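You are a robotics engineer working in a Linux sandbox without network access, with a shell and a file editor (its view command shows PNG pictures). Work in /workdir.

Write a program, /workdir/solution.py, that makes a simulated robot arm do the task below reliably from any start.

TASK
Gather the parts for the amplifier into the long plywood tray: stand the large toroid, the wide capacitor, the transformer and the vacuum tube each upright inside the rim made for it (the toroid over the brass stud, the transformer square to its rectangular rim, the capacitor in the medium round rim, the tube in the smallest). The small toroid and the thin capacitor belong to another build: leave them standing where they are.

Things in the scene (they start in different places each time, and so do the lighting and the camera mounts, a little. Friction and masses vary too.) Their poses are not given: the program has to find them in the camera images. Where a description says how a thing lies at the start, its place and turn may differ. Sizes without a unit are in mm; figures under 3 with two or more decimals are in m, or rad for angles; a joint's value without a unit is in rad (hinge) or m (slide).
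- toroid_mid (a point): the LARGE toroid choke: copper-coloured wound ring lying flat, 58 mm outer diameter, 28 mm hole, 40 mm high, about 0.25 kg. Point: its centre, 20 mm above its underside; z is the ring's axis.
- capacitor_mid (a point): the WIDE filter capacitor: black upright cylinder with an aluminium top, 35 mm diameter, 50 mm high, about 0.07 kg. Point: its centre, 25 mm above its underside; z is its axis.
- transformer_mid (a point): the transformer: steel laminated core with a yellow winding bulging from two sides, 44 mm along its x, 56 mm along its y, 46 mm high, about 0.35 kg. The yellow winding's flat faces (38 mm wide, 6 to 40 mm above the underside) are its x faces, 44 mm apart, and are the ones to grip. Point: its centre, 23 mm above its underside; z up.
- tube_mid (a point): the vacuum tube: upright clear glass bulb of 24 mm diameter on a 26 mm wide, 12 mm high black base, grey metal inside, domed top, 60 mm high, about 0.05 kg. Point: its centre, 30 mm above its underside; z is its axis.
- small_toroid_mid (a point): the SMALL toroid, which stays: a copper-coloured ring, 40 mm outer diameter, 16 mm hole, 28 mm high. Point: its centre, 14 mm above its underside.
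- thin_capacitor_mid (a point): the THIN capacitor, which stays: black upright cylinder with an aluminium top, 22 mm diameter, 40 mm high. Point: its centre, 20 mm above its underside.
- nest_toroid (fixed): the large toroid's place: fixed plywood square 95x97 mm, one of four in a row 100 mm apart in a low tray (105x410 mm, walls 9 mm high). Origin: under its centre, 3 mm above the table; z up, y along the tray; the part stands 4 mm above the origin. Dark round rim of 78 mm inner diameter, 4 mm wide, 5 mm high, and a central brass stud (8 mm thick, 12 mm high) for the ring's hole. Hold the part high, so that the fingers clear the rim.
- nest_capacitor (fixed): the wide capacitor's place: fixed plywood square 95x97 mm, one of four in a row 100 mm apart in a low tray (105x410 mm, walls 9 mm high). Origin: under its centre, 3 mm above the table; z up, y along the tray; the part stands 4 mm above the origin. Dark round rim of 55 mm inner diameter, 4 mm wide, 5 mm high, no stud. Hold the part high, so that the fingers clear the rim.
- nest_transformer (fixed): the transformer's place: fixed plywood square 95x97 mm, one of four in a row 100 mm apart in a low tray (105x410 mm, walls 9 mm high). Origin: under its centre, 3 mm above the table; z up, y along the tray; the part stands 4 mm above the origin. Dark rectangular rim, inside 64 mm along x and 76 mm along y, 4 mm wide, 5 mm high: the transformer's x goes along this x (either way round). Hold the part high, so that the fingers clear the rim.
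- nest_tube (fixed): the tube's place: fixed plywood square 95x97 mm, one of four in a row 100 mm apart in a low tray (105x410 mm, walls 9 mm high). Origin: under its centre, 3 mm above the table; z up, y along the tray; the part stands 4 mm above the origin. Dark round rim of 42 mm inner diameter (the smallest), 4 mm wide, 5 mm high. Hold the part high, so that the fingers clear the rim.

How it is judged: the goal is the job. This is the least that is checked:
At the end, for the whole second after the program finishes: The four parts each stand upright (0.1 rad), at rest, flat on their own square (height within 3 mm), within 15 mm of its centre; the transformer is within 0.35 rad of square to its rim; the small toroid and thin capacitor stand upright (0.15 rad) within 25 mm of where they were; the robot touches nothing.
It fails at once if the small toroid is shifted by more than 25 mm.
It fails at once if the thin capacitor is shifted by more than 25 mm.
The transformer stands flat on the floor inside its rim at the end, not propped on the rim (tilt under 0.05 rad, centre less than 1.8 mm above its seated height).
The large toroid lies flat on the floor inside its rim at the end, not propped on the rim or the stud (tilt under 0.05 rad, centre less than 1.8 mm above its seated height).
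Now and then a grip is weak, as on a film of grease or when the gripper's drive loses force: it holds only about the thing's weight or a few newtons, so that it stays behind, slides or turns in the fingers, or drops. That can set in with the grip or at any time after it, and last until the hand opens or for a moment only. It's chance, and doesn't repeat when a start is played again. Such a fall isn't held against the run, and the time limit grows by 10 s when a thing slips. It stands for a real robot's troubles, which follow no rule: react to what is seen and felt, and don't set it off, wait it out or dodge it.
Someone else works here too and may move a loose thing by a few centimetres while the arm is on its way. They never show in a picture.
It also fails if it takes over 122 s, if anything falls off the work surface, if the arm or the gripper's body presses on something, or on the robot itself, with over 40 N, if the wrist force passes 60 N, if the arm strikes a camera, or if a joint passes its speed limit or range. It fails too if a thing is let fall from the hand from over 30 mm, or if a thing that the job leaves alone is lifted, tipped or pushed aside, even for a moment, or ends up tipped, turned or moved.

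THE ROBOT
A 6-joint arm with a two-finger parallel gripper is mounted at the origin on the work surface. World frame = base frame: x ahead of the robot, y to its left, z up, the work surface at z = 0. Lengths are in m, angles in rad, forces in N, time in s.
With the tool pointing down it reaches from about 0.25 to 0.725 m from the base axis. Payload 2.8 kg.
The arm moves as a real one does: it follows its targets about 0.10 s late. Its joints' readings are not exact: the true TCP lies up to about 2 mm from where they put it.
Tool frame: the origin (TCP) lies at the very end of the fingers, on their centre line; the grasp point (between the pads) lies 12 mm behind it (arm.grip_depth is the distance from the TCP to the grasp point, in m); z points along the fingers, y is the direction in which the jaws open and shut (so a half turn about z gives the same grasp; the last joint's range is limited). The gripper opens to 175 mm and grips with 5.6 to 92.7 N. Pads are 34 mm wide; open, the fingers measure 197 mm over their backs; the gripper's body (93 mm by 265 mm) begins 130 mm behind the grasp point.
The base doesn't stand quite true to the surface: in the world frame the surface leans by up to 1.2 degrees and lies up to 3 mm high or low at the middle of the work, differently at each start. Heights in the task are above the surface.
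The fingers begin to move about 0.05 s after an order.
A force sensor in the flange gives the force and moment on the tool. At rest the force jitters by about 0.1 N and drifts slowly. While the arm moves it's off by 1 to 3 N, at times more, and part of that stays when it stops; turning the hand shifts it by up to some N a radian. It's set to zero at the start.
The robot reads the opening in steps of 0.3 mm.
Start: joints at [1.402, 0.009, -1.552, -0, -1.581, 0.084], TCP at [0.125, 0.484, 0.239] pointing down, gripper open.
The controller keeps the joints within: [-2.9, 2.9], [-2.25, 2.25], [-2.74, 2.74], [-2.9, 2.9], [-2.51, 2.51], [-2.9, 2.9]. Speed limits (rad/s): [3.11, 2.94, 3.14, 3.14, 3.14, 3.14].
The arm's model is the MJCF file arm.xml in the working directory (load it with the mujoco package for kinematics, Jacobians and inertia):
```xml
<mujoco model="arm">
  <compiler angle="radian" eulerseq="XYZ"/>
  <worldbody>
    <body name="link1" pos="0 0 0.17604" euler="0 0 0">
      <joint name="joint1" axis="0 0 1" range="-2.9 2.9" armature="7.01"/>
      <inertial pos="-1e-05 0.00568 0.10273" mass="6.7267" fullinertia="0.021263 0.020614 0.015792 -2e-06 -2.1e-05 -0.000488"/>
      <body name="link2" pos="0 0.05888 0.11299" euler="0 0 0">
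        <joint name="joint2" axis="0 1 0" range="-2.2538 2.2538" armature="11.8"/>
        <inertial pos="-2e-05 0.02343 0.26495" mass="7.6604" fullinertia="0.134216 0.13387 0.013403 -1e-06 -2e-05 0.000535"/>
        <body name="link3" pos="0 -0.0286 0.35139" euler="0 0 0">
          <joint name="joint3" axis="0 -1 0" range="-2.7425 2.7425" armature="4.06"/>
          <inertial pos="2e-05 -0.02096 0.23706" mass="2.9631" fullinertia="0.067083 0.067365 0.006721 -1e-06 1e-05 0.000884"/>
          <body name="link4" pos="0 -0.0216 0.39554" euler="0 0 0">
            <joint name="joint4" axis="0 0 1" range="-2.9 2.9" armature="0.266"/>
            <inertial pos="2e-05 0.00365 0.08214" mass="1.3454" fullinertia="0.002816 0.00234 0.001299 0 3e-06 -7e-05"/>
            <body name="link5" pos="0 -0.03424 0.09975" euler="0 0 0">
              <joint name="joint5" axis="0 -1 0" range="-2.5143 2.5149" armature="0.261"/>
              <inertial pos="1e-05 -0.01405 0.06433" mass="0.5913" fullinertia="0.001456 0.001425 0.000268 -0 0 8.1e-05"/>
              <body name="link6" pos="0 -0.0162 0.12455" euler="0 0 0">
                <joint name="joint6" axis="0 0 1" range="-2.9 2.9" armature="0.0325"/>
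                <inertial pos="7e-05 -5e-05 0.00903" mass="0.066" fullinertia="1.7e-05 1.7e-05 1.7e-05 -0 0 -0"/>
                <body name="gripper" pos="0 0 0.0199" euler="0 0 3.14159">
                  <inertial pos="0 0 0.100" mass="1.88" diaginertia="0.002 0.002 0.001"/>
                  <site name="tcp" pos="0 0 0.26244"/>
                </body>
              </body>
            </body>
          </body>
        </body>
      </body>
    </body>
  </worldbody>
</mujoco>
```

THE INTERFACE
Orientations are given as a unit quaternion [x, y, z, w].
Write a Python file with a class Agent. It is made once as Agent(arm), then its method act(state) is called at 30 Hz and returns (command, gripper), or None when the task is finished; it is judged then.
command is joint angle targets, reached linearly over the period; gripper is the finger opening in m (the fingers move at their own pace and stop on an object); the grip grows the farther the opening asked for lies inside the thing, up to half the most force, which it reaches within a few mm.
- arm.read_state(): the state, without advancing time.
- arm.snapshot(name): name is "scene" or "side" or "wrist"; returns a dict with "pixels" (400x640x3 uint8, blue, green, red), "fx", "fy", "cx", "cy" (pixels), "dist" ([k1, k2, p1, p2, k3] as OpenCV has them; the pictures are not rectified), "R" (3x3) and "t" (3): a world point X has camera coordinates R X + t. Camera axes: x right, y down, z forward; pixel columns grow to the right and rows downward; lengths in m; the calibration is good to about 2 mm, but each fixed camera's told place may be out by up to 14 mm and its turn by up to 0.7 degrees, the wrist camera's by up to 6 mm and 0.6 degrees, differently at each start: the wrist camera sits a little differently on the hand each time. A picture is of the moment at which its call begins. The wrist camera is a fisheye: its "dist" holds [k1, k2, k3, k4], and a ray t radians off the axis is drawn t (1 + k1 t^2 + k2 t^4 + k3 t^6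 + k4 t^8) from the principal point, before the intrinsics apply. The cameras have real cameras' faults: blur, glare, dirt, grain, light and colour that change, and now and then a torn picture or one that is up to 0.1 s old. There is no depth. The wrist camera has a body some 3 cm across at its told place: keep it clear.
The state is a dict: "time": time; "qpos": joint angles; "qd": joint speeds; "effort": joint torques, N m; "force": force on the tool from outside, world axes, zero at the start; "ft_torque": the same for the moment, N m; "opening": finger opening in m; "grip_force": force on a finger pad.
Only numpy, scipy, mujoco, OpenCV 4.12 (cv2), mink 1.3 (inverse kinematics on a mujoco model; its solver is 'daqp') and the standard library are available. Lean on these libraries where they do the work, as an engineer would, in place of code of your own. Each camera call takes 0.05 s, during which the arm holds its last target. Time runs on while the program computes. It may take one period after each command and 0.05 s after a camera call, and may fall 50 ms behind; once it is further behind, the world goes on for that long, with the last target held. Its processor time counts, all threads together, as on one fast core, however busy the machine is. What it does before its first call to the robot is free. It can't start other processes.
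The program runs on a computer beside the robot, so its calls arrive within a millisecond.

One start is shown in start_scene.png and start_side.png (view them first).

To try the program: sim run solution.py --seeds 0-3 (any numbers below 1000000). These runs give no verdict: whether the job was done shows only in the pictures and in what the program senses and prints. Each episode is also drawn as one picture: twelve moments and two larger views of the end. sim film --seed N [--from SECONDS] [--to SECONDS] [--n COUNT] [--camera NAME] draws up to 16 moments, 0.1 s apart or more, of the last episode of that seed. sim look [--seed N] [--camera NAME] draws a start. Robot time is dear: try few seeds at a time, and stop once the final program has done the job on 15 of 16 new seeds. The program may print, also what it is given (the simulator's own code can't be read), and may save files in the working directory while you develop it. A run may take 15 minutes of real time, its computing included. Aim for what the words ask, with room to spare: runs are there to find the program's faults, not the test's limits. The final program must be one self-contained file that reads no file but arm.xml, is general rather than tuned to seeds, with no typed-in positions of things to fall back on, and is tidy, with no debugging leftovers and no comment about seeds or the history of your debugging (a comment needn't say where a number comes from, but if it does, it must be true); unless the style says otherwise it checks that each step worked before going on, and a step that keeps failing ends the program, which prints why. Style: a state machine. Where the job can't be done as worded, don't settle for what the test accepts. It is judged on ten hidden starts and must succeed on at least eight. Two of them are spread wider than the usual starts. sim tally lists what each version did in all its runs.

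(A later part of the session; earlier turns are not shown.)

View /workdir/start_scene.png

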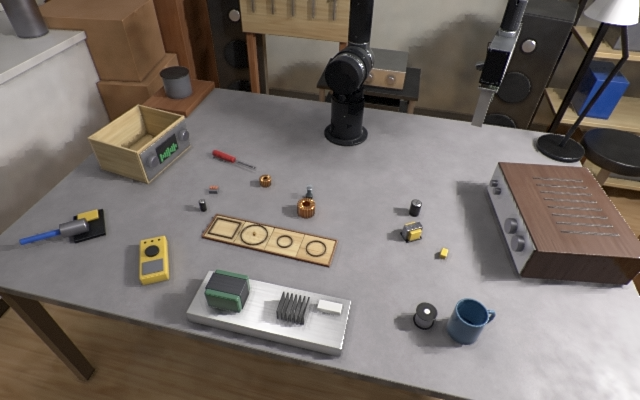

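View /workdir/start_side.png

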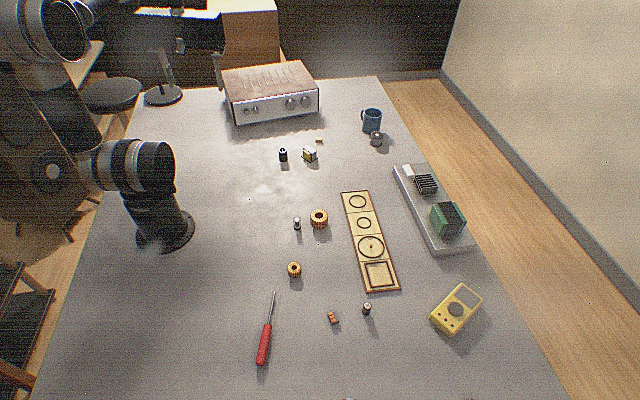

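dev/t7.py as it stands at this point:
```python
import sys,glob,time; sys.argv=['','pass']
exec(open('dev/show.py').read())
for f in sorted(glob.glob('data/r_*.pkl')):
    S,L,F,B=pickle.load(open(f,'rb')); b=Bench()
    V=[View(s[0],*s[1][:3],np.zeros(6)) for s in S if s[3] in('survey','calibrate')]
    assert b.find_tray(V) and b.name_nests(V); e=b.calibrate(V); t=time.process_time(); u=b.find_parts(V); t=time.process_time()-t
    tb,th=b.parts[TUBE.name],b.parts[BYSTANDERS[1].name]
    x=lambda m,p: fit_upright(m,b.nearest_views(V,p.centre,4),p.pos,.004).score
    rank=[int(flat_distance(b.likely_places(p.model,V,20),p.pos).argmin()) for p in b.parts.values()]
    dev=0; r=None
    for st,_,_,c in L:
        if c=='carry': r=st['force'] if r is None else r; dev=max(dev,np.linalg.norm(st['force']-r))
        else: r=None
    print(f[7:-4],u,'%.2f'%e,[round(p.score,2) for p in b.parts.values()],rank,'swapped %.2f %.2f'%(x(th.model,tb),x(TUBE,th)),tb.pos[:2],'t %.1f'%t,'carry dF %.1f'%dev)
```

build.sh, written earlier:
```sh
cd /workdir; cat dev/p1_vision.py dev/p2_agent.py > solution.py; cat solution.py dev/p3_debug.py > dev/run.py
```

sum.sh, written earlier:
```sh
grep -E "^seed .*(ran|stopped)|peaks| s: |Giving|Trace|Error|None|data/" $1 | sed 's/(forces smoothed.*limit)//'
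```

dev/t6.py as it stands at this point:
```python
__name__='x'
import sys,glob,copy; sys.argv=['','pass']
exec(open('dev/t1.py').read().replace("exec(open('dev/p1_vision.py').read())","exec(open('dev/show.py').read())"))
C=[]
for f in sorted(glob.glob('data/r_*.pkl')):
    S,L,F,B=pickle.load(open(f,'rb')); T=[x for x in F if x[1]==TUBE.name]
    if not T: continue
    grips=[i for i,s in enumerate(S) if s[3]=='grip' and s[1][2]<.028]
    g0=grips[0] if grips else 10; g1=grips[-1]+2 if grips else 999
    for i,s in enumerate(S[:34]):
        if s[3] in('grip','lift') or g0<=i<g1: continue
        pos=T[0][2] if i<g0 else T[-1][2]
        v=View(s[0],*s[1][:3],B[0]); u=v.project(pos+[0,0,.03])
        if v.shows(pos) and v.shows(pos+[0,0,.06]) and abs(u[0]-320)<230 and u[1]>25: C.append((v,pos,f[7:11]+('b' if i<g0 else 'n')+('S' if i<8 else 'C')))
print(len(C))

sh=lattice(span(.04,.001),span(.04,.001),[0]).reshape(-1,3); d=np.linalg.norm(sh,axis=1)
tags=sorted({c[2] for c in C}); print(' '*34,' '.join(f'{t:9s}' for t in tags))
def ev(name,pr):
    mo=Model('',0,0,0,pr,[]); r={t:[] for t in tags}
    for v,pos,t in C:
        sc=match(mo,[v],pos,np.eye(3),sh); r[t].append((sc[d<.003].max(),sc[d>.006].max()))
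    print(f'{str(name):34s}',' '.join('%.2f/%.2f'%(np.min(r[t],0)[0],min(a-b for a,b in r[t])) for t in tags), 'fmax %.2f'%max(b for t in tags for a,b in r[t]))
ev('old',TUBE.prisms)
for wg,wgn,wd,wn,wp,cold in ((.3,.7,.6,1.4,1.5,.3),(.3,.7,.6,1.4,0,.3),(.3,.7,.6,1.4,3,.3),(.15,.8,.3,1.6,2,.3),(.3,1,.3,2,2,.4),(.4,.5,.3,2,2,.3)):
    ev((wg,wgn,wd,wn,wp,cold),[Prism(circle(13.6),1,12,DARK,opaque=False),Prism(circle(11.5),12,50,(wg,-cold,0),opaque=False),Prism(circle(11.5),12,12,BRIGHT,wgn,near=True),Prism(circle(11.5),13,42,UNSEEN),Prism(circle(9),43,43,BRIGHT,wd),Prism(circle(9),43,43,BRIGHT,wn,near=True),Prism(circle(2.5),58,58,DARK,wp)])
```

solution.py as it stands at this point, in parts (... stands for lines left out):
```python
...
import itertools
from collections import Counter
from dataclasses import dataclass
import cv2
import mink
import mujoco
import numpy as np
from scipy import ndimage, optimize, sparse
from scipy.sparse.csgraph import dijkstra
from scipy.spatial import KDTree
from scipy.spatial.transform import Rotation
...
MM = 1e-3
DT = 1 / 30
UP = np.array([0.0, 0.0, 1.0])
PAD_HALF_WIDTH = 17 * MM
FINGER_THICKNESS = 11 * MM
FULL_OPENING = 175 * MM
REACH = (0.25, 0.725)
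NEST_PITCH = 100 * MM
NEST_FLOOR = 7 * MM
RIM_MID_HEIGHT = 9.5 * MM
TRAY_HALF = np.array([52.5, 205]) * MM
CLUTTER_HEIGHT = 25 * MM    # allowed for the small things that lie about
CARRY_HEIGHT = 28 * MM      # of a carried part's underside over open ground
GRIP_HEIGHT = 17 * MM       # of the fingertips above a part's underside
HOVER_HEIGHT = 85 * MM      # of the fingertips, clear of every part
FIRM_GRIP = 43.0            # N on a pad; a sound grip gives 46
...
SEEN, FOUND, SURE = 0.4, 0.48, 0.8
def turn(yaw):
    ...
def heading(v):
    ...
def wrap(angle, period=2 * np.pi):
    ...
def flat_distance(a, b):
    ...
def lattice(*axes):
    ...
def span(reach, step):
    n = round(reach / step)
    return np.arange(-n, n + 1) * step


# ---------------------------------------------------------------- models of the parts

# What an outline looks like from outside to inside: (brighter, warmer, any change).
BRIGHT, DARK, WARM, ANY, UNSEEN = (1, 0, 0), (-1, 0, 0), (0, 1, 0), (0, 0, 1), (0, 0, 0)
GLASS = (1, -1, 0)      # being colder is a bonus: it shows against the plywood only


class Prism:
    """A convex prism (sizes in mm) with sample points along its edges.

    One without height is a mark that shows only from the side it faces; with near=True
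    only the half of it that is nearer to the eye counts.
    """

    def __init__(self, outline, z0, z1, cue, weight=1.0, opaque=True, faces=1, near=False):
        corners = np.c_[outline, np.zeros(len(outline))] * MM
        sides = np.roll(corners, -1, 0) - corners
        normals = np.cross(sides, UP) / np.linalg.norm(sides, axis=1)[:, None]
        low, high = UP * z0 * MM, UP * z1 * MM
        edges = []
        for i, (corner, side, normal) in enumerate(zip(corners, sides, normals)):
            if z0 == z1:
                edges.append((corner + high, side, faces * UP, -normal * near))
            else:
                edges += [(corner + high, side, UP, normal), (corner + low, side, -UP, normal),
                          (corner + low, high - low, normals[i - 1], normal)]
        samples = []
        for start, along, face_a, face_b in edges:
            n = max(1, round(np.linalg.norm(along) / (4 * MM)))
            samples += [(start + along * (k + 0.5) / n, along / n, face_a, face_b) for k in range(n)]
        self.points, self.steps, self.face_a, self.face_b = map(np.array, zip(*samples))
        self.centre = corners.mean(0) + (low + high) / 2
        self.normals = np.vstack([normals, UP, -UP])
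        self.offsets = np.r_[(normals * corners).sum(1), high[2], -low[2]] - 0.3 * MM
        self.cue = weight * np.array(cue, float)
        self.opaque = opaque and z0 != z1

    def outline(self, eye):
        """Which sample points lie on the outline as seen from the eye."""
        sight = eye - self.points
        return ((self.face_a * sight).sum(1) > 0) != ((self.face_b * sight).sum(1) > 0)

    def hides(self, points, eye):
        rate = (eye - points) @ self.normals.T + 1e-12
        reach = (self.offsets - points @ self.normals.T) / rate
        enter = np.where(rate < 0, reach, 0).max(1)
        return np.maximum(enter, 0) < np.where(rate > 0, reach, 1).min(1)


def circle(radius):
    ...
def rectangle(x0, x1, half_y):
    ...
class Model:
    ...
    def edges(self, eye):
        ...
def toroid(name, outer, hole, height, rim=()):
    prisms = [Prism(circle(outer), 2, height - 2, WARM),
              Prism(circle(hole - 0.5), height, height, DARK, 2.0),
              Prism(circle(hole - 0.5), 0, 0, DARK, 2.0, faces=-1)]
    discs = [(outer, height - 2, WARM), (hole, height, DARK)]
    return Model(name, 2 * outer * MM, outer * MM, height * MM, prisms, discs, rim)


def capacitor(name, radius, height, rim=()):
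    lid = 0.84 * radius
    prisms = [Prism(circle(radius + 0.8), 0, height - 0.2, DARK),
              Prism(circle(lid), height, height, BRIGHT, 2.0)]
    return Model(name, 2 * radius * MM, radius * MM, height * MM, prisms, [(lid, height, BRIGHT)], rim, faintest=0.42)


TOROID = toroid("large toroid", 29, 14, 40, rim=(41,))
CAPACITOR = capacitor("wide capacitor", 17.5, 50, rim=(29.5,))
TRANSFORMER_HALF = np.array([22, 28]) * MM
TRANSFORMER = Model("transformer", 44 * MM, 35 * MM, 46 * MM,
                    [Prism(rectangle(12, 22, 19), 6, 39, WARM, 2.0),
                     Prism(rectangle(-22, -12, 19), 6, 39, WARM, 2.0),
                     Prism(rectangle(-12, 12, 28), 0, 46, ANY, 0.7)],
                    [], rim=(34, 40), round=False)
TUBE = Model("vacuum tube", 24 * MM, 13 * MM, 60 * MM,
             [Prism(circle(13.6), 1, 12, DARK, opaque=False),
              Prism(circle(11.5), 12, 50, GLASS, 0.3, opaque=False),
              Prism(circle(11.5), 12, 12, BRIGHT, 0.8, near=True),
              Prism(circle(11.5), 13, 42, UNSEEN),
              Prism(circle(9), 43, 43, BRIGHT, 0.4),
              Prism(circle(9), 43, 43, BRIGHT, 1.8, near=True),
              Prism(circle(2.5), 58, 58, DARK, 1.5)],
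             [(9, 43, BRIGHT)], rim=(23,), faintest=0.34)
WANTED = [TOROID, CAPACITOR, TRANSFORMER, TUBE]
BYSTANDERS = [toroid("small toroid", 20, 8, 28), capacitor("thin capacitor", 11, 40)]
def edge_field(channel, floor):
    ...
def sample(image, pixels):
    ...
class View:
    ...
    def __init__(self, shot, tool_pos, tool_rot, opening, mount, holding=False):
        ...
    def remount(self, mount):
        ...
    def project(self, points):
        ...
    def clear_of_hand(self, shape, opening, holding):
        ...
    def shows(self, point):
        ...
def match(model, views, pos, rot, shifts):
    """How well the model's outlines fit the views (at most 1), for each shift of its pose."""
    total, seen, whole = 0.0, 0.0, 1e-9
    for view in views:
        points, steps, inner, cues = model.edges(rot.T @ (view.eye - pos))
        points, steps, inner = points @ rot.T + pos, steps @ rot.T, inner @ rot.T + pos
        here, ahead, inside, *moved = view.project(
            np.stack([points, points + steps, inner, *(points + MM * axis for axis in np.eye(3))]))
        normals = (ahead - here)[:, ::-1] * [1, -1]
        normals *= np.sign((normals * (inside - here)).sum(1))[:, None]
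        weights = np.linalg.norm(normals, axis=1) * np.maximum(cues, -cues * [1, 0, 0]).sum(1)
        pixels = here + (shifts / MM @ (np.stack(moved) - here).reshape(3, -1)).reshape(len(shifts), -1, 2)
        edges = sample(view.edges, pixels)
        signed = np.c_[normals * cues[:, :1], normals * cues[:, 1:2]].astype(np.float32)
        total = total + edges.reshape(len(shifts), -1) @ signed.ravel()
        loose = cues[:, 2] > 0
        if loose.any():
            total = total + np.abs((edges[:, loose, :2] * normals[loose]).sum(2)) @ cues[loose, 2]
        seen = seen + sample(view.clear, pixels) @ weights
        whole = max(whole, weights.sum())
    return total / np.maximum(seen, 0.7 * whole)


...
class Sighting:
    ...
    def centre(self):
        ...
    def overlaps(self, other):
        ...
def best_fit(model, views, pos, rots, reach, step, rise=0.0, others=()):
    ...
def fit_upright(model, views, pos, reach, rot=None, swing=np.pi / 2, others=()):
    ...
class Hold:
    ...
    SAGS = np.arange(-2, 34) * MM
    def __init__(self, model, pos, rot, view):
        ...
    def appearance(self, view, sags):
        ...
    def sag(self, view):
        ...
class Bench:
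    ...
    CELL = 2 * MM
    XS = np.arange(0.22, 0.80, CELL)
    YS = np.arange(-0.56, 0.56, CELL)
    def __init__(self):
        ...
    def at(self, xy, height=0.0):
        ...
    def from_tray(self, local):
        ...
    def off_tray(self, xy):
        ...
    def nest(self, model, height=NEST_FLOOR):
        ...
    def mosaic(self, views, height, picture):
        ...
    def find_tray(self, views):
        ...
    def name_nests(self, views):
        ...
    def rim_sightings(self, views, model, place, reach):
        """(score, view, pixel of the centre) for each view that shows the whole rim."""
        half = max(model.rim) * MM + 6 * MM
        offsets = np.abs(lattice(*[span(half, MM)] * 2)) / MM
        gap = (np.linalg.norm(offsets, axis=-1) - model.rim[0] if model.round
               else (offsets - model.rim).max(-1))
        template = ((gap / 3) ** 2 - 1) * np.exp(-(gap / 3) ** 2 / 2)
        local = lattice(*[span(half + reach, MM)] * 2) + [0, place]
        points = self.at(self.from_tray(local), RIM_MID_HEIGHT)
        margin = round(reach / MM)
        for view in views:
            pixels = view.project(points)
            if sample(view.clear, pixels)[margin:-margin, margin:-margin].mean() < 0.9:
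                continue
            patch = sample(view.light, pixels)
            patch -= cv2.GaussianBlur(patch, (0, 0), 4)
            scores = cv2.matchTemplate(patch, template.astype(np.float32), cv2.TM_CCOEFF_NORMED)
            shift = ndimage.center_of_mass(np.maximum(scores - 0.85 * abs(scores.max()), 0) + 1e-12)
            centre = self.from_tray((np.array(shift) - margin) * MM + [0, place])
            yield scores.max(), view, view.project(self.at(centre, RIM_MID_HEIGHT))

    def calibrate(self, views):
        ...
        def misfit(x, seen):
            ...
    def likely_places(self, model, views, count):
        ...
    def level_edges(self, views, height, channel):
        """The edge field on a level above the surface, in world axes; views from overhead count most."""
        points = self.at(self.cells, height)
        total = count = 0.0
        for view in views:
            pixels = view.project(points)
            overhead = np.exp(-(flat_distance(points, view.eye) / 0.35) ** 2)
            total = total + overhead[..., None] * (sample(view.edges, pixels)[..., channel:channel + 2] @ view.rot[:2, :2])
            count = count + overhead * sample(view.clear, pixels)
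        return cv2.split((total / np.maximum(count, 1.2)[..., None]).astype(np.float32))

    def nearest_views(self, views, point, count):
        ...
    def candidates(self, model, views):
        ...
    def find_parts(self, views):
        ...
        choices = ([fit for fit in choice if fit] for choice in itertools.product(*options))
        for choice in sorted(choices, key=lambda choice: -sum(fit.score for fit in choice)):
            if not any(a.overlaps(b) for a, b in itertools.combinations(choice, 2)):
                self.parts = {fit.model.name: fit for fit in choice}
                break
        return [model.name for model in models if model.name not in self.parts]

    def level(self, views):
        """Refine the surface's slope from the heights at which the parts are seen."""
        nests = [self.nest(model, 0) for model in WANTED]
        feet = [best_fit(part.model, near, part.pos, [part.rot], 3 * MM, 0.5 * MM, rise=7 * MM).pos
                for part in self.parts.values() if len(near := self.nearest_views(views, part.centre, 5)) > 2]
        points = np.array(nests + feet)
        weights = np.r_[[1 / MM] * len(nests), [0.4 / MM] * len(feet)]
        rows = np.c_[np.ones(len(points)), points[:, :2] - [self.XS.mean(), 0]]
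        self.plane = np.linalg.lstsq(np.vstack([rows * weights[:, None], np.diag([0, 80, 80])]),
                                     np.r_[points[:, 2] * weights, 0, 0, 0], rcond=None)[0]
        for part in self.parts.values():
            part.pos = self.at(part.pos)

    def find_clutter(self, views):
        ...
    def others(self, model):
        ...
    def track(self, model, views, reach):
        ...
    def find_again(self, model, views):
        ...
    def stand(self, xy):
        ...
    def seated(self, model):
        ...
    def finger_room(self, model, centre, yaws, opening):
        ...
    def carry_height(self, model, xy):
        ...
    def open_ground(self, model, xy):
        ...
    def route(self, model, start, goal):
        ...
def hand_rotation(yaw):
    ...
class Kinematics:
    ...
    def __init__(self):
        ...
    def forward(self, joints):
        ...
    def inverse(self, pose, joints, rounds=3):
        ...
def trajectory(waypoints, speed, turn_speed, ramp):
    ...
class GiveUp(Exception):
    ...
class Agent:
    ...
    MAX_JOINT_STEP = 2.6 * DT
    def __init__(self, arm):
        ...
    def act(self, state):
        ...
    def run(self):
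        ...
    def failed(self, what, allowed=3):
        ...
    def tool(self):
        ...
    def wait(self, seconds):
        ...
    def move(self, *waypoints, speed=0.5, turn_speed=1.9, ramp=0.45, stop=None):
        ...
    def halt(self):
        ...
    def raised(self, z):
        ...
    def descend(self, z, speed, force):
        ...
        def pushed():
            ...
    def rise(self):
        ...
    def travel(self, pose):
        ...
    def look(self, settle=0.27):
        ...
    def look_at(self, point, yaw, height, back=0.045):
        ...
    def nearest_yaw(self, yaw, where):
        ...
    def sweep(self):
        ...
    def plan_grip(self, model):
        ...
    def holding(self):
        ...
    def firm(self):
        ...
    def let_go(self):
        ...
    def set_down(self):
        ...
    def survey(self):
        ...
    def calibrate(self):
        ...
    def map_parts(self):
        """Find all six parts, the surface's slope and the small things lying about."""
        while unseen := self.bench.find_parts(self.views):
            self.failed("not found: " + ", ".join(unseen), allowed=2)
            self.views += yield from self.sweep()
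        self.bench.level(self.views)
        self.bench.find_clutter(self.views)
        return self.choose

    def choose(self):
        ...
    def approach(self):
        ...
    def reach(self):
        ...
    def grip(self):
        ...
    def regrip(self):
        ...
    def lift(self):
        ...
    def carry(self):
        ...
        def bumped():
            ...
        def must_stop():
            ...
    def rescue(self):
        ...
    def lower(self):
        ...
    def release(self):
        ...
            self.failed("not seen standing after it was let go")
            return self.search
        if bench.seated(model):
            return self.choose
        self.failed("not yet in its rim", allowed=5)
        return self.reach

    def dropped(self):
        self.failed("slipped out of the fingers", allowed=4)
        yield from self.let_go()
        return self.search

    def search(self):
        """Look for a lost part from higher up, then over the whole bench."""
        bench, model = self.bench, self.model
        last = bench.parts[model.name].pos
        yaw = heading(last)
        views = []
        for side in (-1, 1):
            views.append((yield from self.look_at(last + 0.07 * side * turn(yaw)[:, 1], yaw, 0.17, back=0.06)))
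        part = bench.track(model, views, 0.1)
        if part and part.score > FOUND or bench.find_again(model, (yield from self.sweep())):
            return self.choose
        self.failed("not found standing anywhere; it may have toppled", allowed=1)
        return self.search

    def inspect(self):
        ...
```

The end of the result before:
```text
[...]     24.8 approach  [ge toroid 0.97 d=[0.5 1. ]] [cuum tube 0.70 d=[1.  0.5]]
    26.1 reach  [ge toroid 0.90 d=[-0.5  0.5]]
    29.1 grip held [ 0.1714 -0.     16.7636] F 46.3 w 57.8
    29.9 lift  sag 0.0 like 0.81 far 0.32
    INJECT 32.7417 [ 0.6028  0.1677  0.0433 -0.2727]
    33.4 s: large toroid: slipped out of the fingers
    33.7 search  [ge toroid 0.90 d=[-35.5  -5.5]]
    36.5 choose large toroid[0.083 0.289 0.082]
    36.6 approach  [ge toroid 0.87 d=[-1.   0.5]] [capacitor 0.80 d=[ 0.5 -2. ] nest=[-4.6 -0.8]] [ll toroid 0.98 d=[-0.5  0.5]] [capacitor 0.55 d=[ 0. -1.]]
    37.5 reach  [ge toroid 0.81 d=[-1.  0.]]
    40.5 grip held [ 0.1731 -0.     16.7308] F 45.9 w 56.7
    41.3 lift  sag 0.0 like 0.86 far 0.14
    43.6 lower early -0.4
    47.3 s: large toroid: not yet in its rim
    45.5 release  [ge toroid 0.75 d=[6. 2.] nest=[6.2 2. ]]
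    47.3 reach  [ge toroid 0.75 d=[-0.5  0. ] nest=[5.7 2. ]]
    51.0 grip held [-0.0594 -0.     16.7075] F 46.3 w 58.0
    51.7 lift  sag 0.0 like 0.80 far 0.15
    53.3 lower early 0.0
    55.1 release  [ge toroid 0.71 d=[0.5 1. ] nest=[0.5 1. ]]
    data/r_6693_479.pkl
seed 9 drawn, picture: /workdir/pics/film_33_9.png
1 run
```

```bash
cd /workdir; python - <<'E'
s=open('dev/p1_vision.py').read()
def rep(a,b):
    global s
    assert a in s,a
    s=s.replace(a,b)
rep("opaque=True, faces=1, near=False","opaque=True, near=False")
rep("faces * UP, -normal","UP, -normal")
rep('''DARK, 2.0),
              Prism(circle(hole - 0.5), 0, 0, DARK, 2.0, faces=-1)]''','''DARK, 2.0)]''')
rep('''    One without height is a mark that shows only from the side it faces; with near=True
    only the half of it that is nearer to the eye counts.
''','''    The cue says how its outline looks. One without height is a flat mark seen from
    above; with near=True only the side of it that is turned to the eye counts.
''')
rep("(at most 1)","(about 1 at best)")
rep("each view that shows the whole rim","each view that shows nearly all of the rim")
rep('''            total = total + overhead[..., None] * (sample(view.edges, pixels)[..., channel:channel + 2] @ view.rot[:2, :2])
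''','''            field = sample(view.edges, pixels)[..., channel:channel + 2] @ view.rot[:2, :2]
            total = total + overhead[..., None] * field
''')
rep('''    def hides(self, points, eye):
''','''    def hides(self, points, eye):
        """Which of the points lie behind the prism."""
''')
rep("return np.maximum(enter, 0) < np.where","return enter < np.where")
rep('''TUBE = Model("vacuum''','''# The tube: base, glass, foot of the glass, what hides the base, top of the metal (twice), tip.
TUBE = Model("vacuum''')
rep("    def level(self, views):","    def refine_plane(self, views):")
open('dev/p1_vision.py','w').write(s)
s=open('dev/p2_agent.py').read()
rep("self.bench.level(self.views)","self.bench.refine_plane(self.views)")
rep("if part and part.score > FOUND or bench","if (part and part.score > FOUND) or bench")
rep('''    def dropped(self):
''','''    def dropped(self):
        """The part has left the hand."""
''')
open('dev/p2_agent.py','w').write(s)
E
sh dev/build.sh; OMP_NUM_THREADS=1 python dev/t7.py | cut -c1-110; sed -n '/the arm$/,/ states$/p' solution.py | sed -n 45,175p; sim run solution.py --seeds 100-107 > logA.txt; sh dev/sum.sh logA.txt
cat > dev/ends.py <<'E'
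import cv2,numpy as np,re,sys
P=re.findall(r'picture: (\S+)',open(sys.argv[1]).read())
T=[cv2.resize(cv2.imread(p)[675:],None,fx=.8,fy=.8,interpolation=cv2.INTER_AREA) for p in P]
cv2.imwrite('m.png',np.vstack([np.hstack(T[i:i+2]) for i in range(0,8,2)]))
E
python dev/ends.py logA.txt
```

View /workdir/m.png

```text
5210_715 [] 0.15 [0.96, 0.9, 0.92, 0.6, 0.87, 0.72] [0, 0, 1, 1, 0, 0] swapped 0.59 0.43 [0.49 0.37] t 1.8 car
6045_775 [] 0.14 [1.01, 0.87, 0.89, 0.65, 1.02, 0.78] [0, 0, 1, 0, 0, 1] swapped 0.63 0.37 [ 0.48 -0.24] t 1.9
6056_168 [] 0.13 [1.01, 0.92, 0.9, 0.71, 1.03, 0.74] [0, 0, 1, 1, 0, 0] swapped 0.42 0.39 [ 0.61 -0.37] t 1.8 
6218_359 [] 0.15 [1.01, 0.86, 0.88, 0.53, 1.01, 0.65] [0, 0, 1, 1, 0, 0] swapped 0.56 0.34 [0.57 0.38] t 1.7 c
6371_581 [] 0.15 [1.0, 0.93, 0.95, 0.7, 1.02, 0.77] [0, 0, 1, 0, 0, 0] swapped 0.42 0.35 [ 0.59 -0.39] t 1.8 c
6385_327 [] 0.16 [1.03, 0.93, 0.85, 0.64, 1.01, 0.79] [0, 0, 1, 1, 0, 0] swapped 0.59 0.34 [0.58 0.38] t 1.7 c
6487_900 [] 0.19 [0.98, 0.7, 0.87, 0.62, 0.98, 0.6] [0, 0, 1, 1, 0, 0] swapped 0.58 0.46 [0.55 0.03] t 1.8 car
6571_589 [] 0.12 [1.01, 0.92, 0.9, 0.76, 1.01, 0.64] [0, 0, 1, 0, 0, 1] swapped 0.47 0.34 [0.38 0.26] t 1.9 ca
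6578_734 [] 0.14 [1.0, 0.86, 0.87, 0.65, 1.01, 0.77] [0, 0, 1, 1, 0, 0] swapped 0.42 0.36 [ 0.48 -0.43] t 1.9 
6596_703 [] 0.21 [1.01, 0.85, 0.9, 0.71, 1.02, 0.67] [0, 0, 1, 1, 0, 0] swapped 0.39 0.40 [ 0.4  -0.14] t 1.7 
6654_117 [] 0.13 [0.66, 0.71, 0.83, 0.63, 0.98, 0.79] [0, 0, 0, 1, 0, 0] swapped 0.53 0.33 [0.56 0.07] t 1.7 c
6693_479 [] 0.13 [0.99, 0.88, 0.9, 0.67, 1.0, 0.68] [0, 0, 1, 0, 0, 1] swapped 0.49 0.32 [0.46 0.09] t 1.8 car
6749_975 [] 0.12 [1.01, 0.82, 0.92, 0.64, 0.97, 0.74] [0, 0, 1, 0, 0, 1] swapped 0.51 0.30 [ 0.49 -0.17] t 1.8
6760_606 [] 0.15 [1.0, 0.91, 0.87, 0.72, 1.0, 0.72] [0, 0, 1, 0, 0, 0] swapped 0.49 0.36 [ 0.42 -0.15] t 1.8 c
6769_316 [] 0.16 [1.0, 0.91, 0.87, 0.63, 1.0, 0.76] [0, 0, 1, 1, 0, 0] swapped 0.44 0.36 [ 0.44 -0.27] t 1.7 c
6782_544 [] 0.13 [1.02, 0.93, 0.91, 0.53, 1.02, 0.64] [0, 0, 1, 1, 0, 0] swapped 0.50 0.38 [0.43 0.14] t 1.8 c
6853_1128 [] 0.14 [1.02, 0.91, 0.87, 0.5, 0.99, 0.8] [0, 0, 1, 0, 0, 1] swapped 0.61 0.33 [0.41 0.41] t 1.9 ca
6900_322 [] 0.17 [1.0, 0.87, 0.87, 0.56, 1.02, 0.74] [0, 0, 1, 1, 0, 0] swapped 0.64 0.35 [0.4  0.39] t 1.7 ca
6928_221 [] 0.15 [1.02, 0.93, 0.87, 0.57, 1.02, 0.71] [0, 0, 1, 1, 0, 0] swapped 0.54 0.52 [0.57 0.27] t 1.9 c

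class GiveUp(Exception):
    """A step keeps failing."""


class Agent:
    """A state machine. Each state is a generator that yields once per tick and returns the next."""

    MAX_JOINT_STEP = 2.6 * DT

    def __init__(self, arm):
        self.arm = arm
        self.kinematics = Kinematics()
        self.bench = Bench()
        self.machine = self.run()
        self.state = self.joints = self.pose = None
        self.opening = FULL_OPENING
        self.views = []
        self.sweep_radii = itertools.cycle([0.525, 0.46, 0.58])
        self.failures = Counter()
        self.model = None       # the part being worked on
        self.held = None        # its Hold, while it is in the hand
        self.way = None         # the hand's way to the nest

    def act(self, state):
        self.state = state
        try:
            next(self.machine)
        except StopIteration:
            return None
        return self.joints, self.opening

    def run(self):
        self.joints = np.array(self.state["qpos"])
        pos, rot = self.tool()
        self.pose = np.r_[pos, heading(rot[:, 0])]
        step = self.survey
        try:
            while step:
                step = yield from step()
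        except GiveUp as reason:
            print(f"Giving up: {reason}")

    def failed(self, what, allowed=3):
        """Note a failed step; too many of one kind end the program."""
        what = f"{self.model.name}: {what}" if self.model else what
        self.failures[what] += 1
        print(f"{self.state['time']:.1f} s: {what}")
        if self.failures[what] > allowed:
            raise GiveUp(f"{what}, {self.failures[what]} times")

    # ------------------------------------------------------------ moving, feeling, looking

    def tool(self):
        return self.kinematics.forward(self.state["qpos"])

    def wait(self, seconds):
        for _ in range(round(seconds / DT)):
            yield

    def move(self, *waypoints, speed=0.5, turn_speed=1.9, ramp=0.45, stop=None):
        """Move through the waypoints. False if stop() ended the move early."""
        for pose in trajectory([self.pose, *waypoints], speed, turn_speed, ramp):
            self.pose = pose
            change = self.kinematics.inverse(pose, self.joints) - self.joints
            pieces = int(np.abs(change).max() / self.MAX_JOINT_STEP) + 1
            for _ in range(pieces):
                self.joints = self.joints + change / pieces
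                yield
                if stop and stop():
                    return False
        return True

    def halt(self):
        """Take the target back to where the lagging hand really is."""
        self.pose = np.r_[self.tool()[0], self.pose[3]]
        self.joints = self.kinematics.inverse(self.pose, self.joints)

    def raised(self, z):
        return np.r_[self.pose[:2], z, self.pose[3]]

    def descend(self, z, speed, force):
        """Go straight down to z. True if something pushed back first; the hand then stays there."""
        rest = self.state["force"][2]

        def pushed():
            return self.state["force"][2] - rest > force

        yield from self.move(self.raised(z), speed=speed, ramp=0.25, stop=pushed)
        for _ in range(4):
            if pushed():
                self.halt()
                return True
            yield
        return False

    def rise(self):
        """Bring the fingers straight up, clear of all parts."""
        clear = self.bench.at(self.pose, HOVER_HEIGHT)[2]
        if self.pose[2] < clear - 3 * MM:
            yield from self.move(self.raised(clear), speed=0.2, ramp=0.3)

    def travel(self, pose):
        """Take the empty hand to a pose at hover height or above."""
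        yield from self.rise()
        yield from self.move(pose)

    def look(self, settle=0.27):
        yield from self.wait(settle)
        shot = self.arm.snapshot("wrist")
        return View(shot, *self.tool(), self.state["opening"], self.bench.mount, self.holding())

    def look_at(self, point, yaw, height, back=0.045):
        """A view with the point ahead of the fingertips."""
        pos = self.bench.at(point, height) - back * turn(yaw)[:, 0]
        distance = np.hypot(*pos[:2])
        pos[:2] *= np.clip(distance, REACH[0] + 0.03, REACH[1] + 0.05 - 0.4 * height) / distance
        yield from self.travel(np.r_[pos, yaw])
        return (yield from self.look())

    def nearest_yaw(self, yaw, where):
        """Of the two yaws with the same jaw line, the nearer one that the wrist allows."""
        outward = heading(where)
        options = [y for y in outward + wrap(yaw - outward, np.pi) + np.array([0, np.pi, -np.pi])
                   if abs(y - outward) < 2.4]
        return min(options, key=lambda y: abs(y - self.pose[3]))

    def sweep(self):
        """Views of the whole working arc; each new sweep takes another line."""
        radius = next(self.sweep_radii)
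        self.opening = FULL_OPENING
seed 100: ran (68.52 s, 2.7 s of it while the program computed)
  peaks : {'wrist_N': 10.97, 'joint_speed': 0.66}
    67.2 s: all four parts stand in their rims
seed 101: ran (69.53 s, 2.73 s of it while the program computed)
  peaks : {'wrist_N': 8.94, 'joint_speed': 0.65}
    56.5 s: transformer: the grip is weak
    68.2 s: all four parts stand in their rims
seed 102: ran (69.22 s, 2.65 s of it while the program computed)
  peaks : {'wrist_N': 11.38, 'joint_speed': 0.81}; upsets: ['toroid was moved 26 mm at 39.7 s']
    57.1 s: large toroid: the grip is weak
    67.9 s: all four parts stand in their rims
seed 103: ran (67.83 s, 2.81 s of it while the program computed)
  peaks : {'wrist_N': 10.55, 'joint_speed': 0.68}; upsets: ['toroid was moved 18 mm at 15.6 s']
    66.5 s: all four parts stand in their rims
seed 104: ran (70.53 s, 2.8 s of it while the program computed)
  peaks : {'wrist_N': 9.79, 'joint_speed': 0.8}
    32.5 s: vacuum tube: the grip is weak
    69.2 s: all four parts stand in their rims
seed 105: ran (67.23 s, 2.75 s of it while the program computed)
  peaks : {'wrist_N': 9.76, 'joint_speed': 0.78}; upsets: ['toroid was moved 29 mm at 15.4 s']
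    65.9 s: all four parts stand in their rims
seed 106: ran (70.69 s, 2.73 s of it while the program computed)
  peaks : {'wrist_N': 10.02, 'joint_speed': 0.66}
    56.7 s: vacuum tube: the grip is weak
    57.8 s: vacuum tube: the grip is weak
    59.0 s: vacuum tube: the grip is weak
    69.3 s: all four parts stand in their rims
seed 107: ran (71.5 s, 2.65 s of it while the program computed)
  peaks : {'wrist_N': 9.92, 'joint_speed': 0.77}
    70.2 s: all four parts stand in their rims
```

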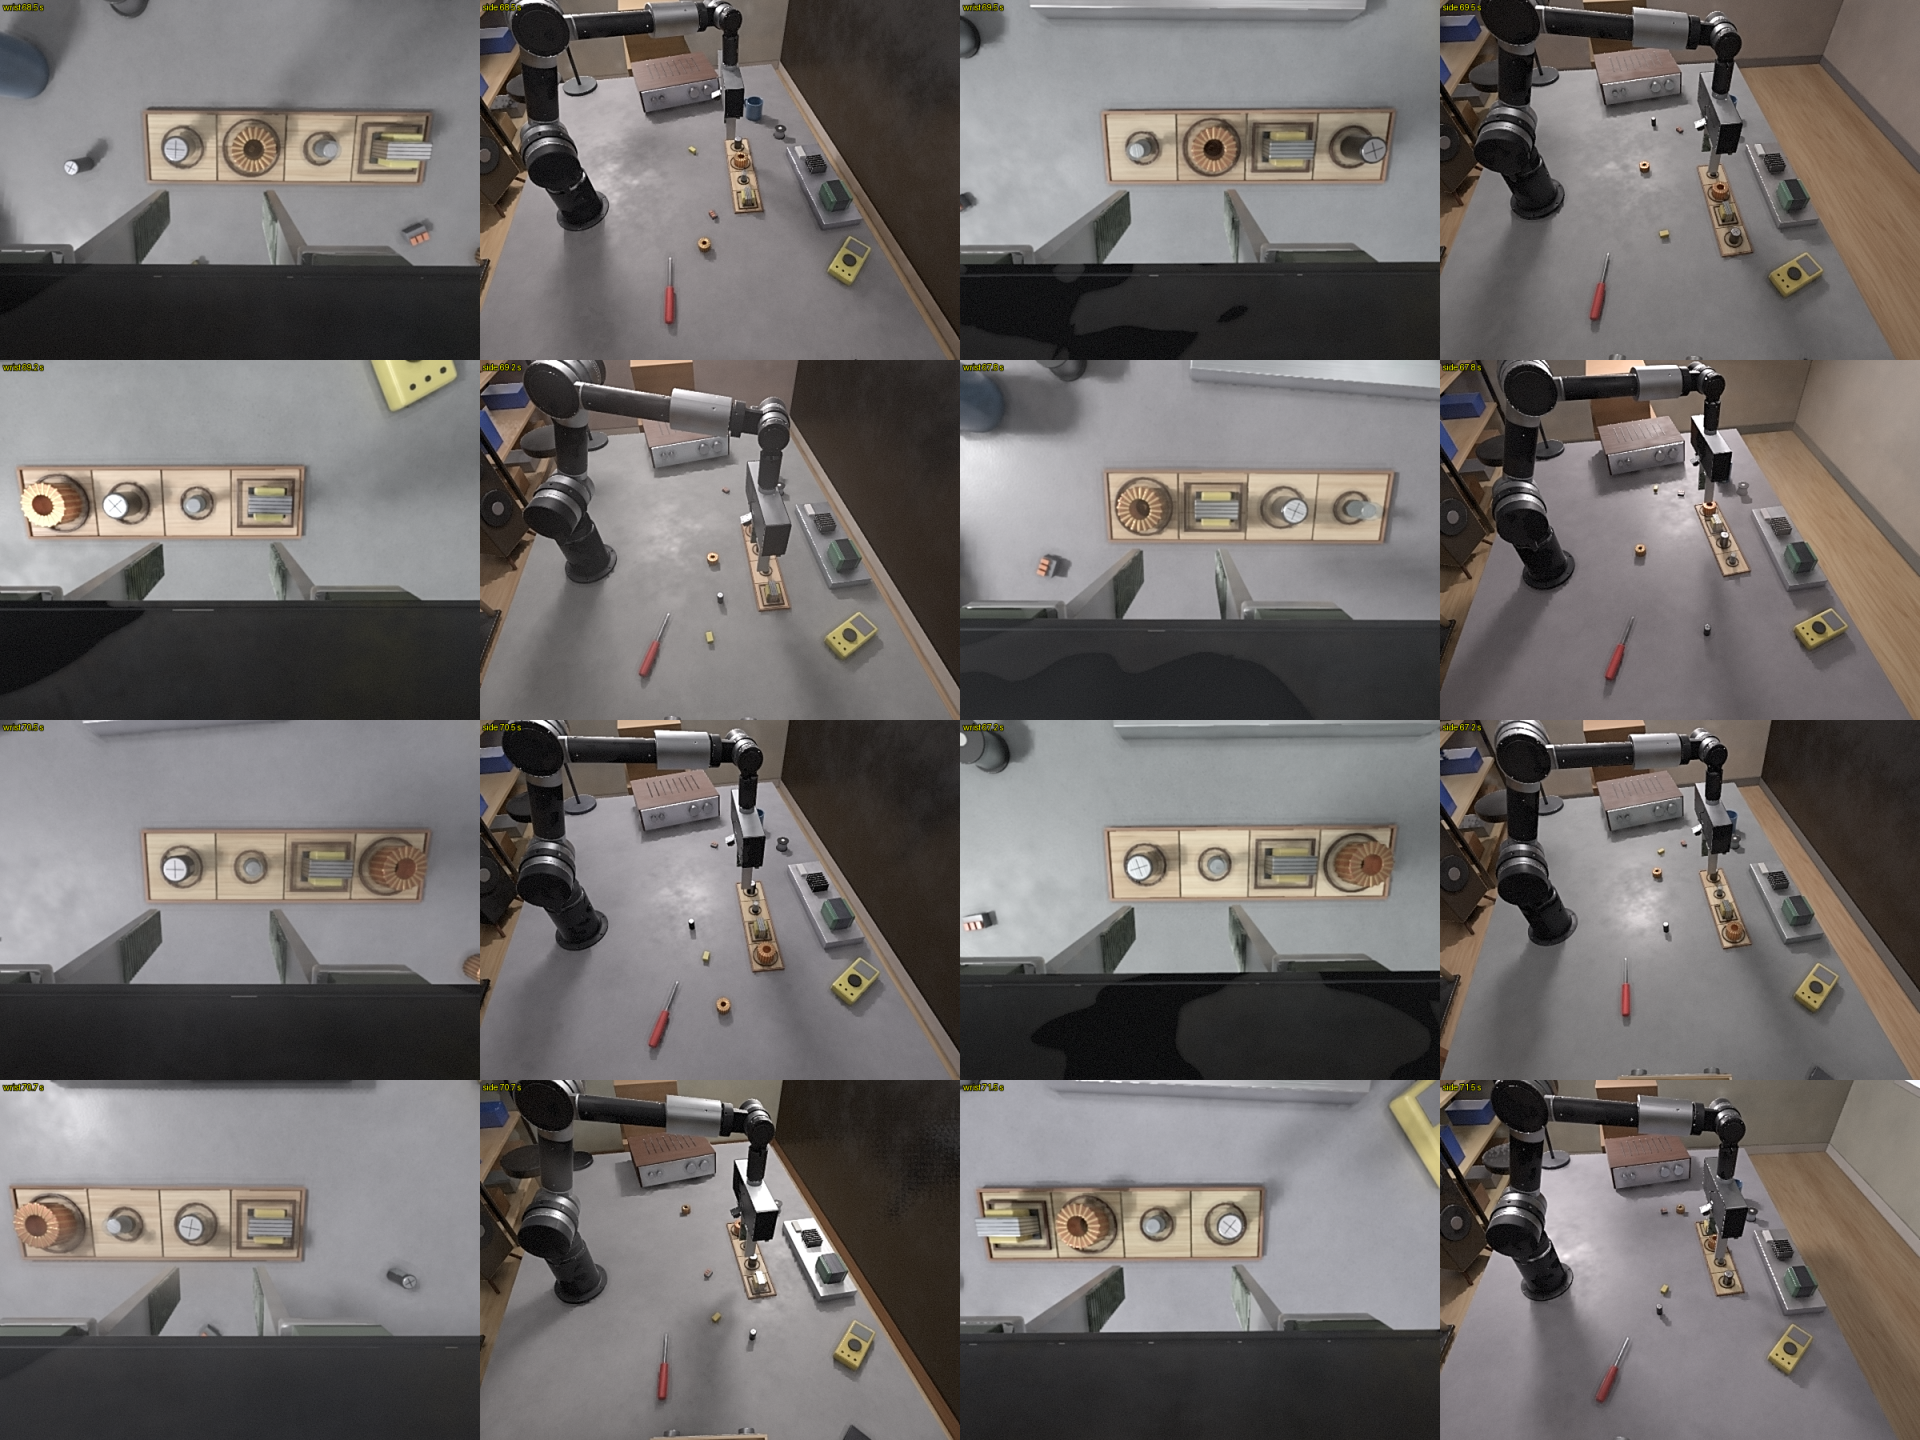

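```bash
cd /workdir; sim run solution.py --seeds 108-115 > logB.txt; sh dev/sum.sh logB.txt; python dev/ends.py logB.txt; sim tally
```

View /workdir/m.png

```text
seed 108: ran (69.46 s, 2.76 s of it while the program computed)
  peaks : {'wrist_N': 8.59, 'joint_speed': 0.65}; upsets: ['toroid was moved 27 mm at 8.5 s']
    58.5 s: large toroid: the grip is weak
    68.1 s: all four parts stand in their rims
seed 109: ran (69.72 s, 2.67 s of it while the program computed)
  peaks : {'wrist_N': 13.76, 'joint_speed': 0.67}
    68.4 s: all four parts stand in their rims
seed 110: ran (71.73 s, 2.72 s of it while the program computed)
  peaks : {'wrist_N': 10.29, 'joint_speed': 0.71}
    70.4 s: all four parts stand in their rims
seed 111: ran (69.16 s, 2.84 s of it while the program computed)
  peaks : {'wrist_N': 9.79, 'joint_speed': 0.65}
    67.8 s: all four parts stand in their rims
seed 112: ran (72.0 s, 2.6 s of it while the program computed)
  peaks : {'wrist_N': 13.97, 'joint_speed': 0.82}
    59.2 s: large toroid: the grip is weak
    70.7 s: all four parts stand in their rims
seed 113: ran (73.06 s, 2.71 s of it while the program computed)
  peaks : {'wrist_N': 24.65, 'joint_speed': 0.66}
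    44.1 s: vacuum tube: the hold is failing
    58.4 s: large toroid: the grip is weak
    71.7 s: all four parts stand in their rims
seed 114: ran (72.58 s, 2.74 s of it while the program computed)
  peaks : {'wrist_N': 9.7, 'joint_speed': 0.65}
    31.6 s: vacuum tube: the grip is weak
    71.2 s: all four parts stand in their rims
seed 115: ran (70.07 s, 2.67 s of it while the program computed)
  peaks : {'wrist_N': 9.59, 'joint_speed': 0.68}
    56.7 s: transformer: the grip is weak
    68.7 s: all four parts stand in their rims
version 1, dev/probe.py: 2 runs, on seeds 0-1; peak wrist force 0 N, highest fall 0 mm, largest shift of a thing to be left alone 0 mm
version 2, dev/collect.py: 4 runs, on seeds 0-3; peak wrist force 7 N, highest fall 0 mm, largest shift of a thing to be left alone 0 mm
version 3, dev/run.py: 2 runs, on seeds 0-1; peak wrist force 15 N, highest fall 0 mm, largest shift of a thing to be left alone 0 mm
version 4, dev/run.py: 4 runs, on seeds 0-3; peak wrist force 16 N, highest fall 0 mm, largest shift of a thing to be left alone 0 mm
version 5, dev/run.py: 6 runs, on seeds 0,4-8; peak wrist force 12 N, highest fall 0 mm, largest shift of a thing to be left alone 0 mm
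version 6, dev/inj.py: 3 runs, on seeds 1,5,7; peak wrist force 38 N, highest fall 19 mm, largest shift of a thing to be left alone 0 mm
version 7, dev/inj.py: 3 runs, on seeds 9-11; peak wrist force 60 N, highest fall 14 mm, largest shift of a thing to be left alone 236 mm
version 8, dev/run.py: 8 runs, on seeds 10,12-18; peak wrist force 12 N, highest fall 0 mm, largest shift of a thing to be left alone 0 mm
version 9, dev/inj.py: 1 runs, on seeds 9; peak wrist force 15 N, highest fall 4 mm, largest shift of a thing to be left alone 0 mm
version 10, solution.py as it stands: 16 runs, on seeds 100-115; peak wrist force 25 N, highest fall 0 mm, largest shift of a thing to be left alone 0 mm
```

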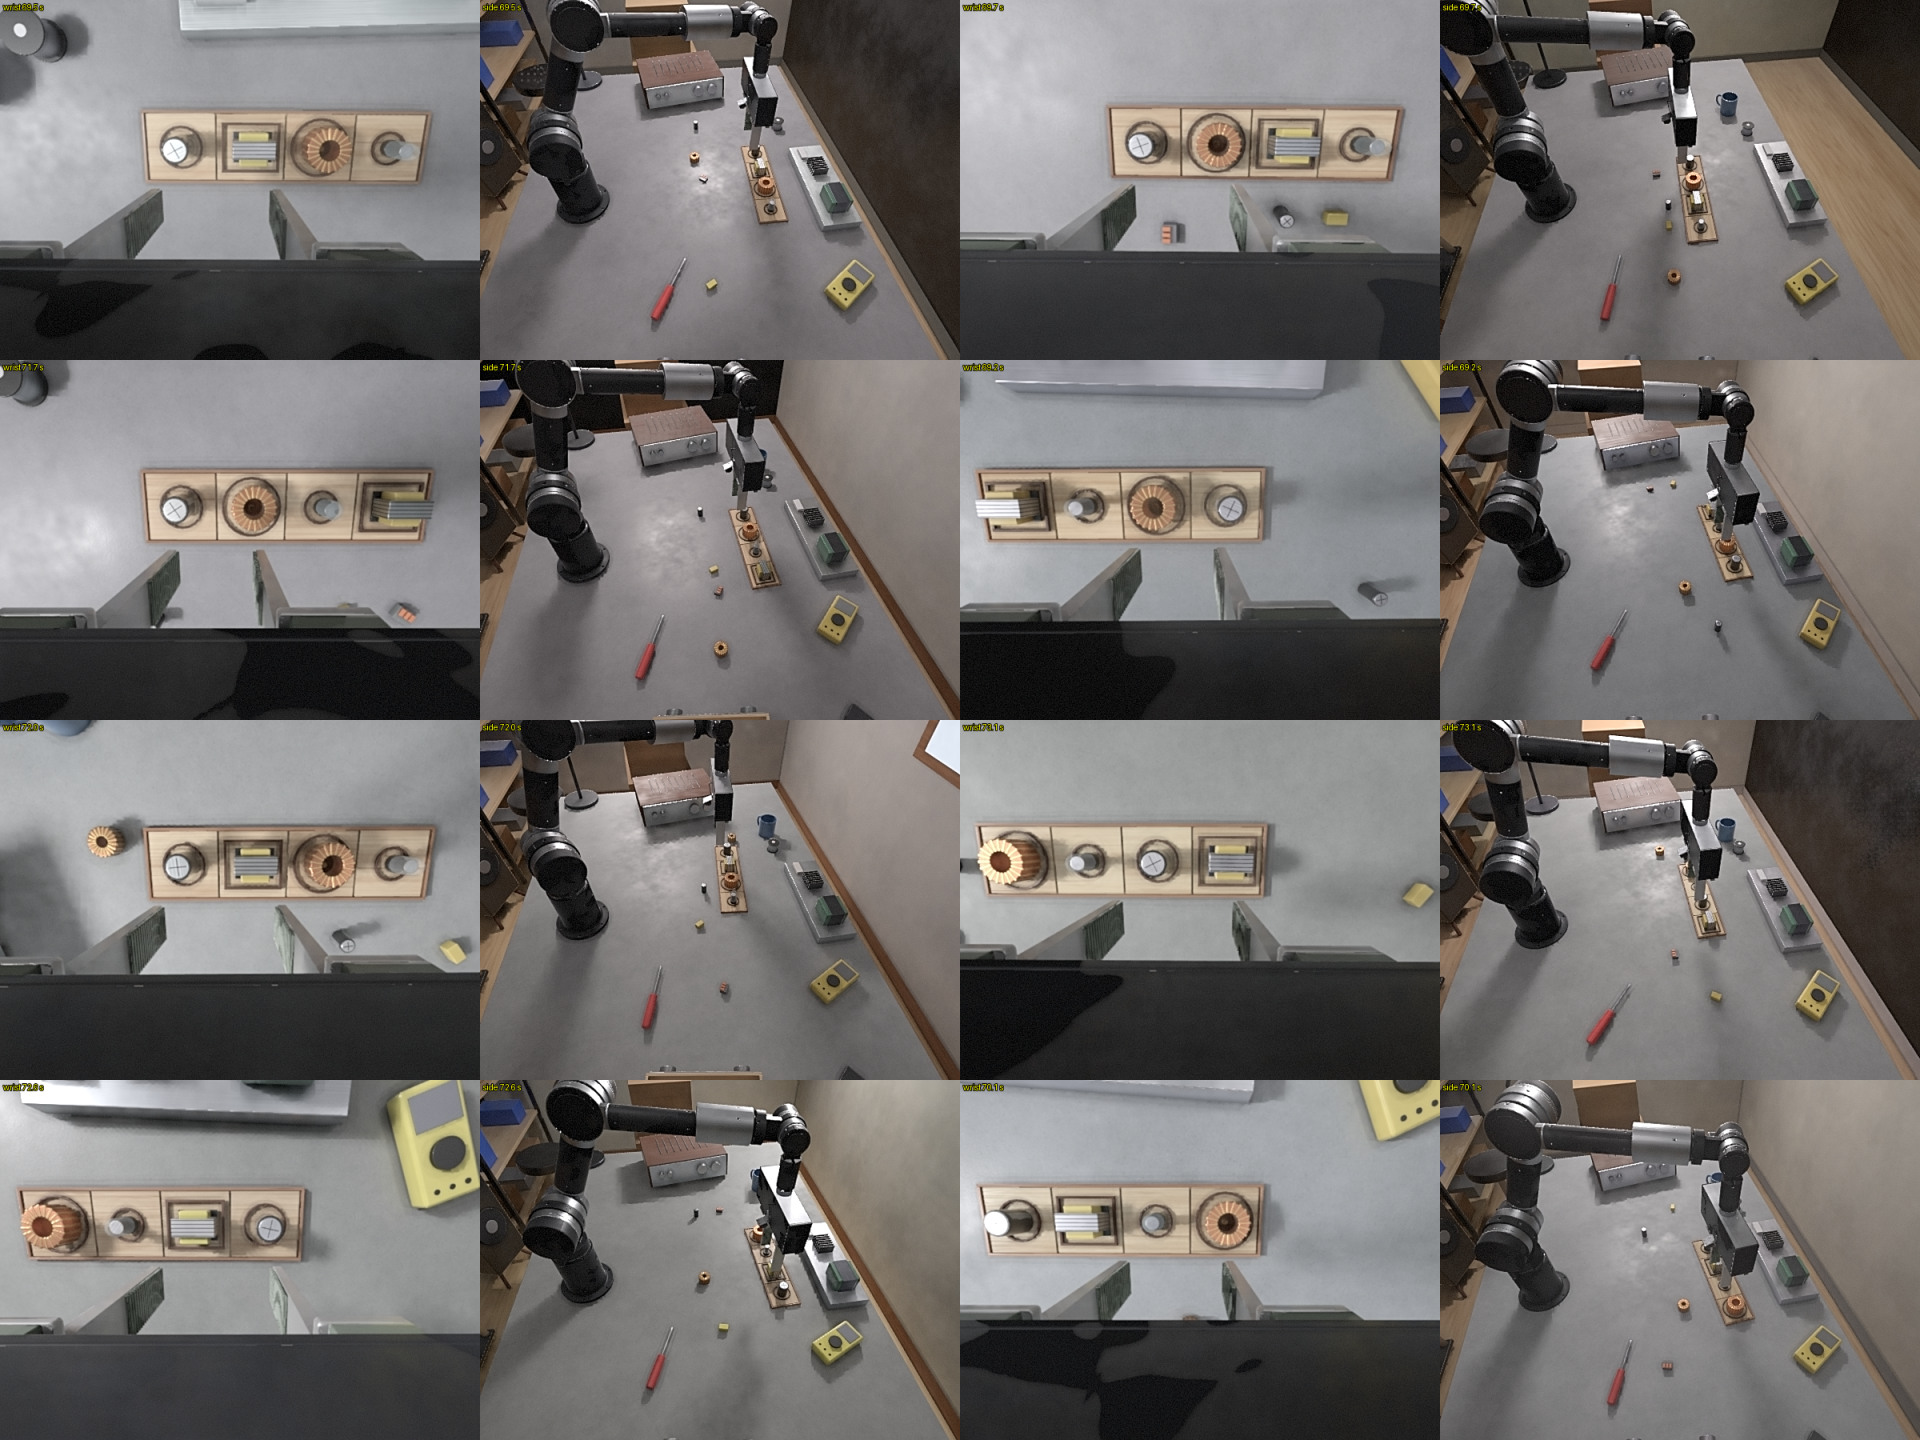

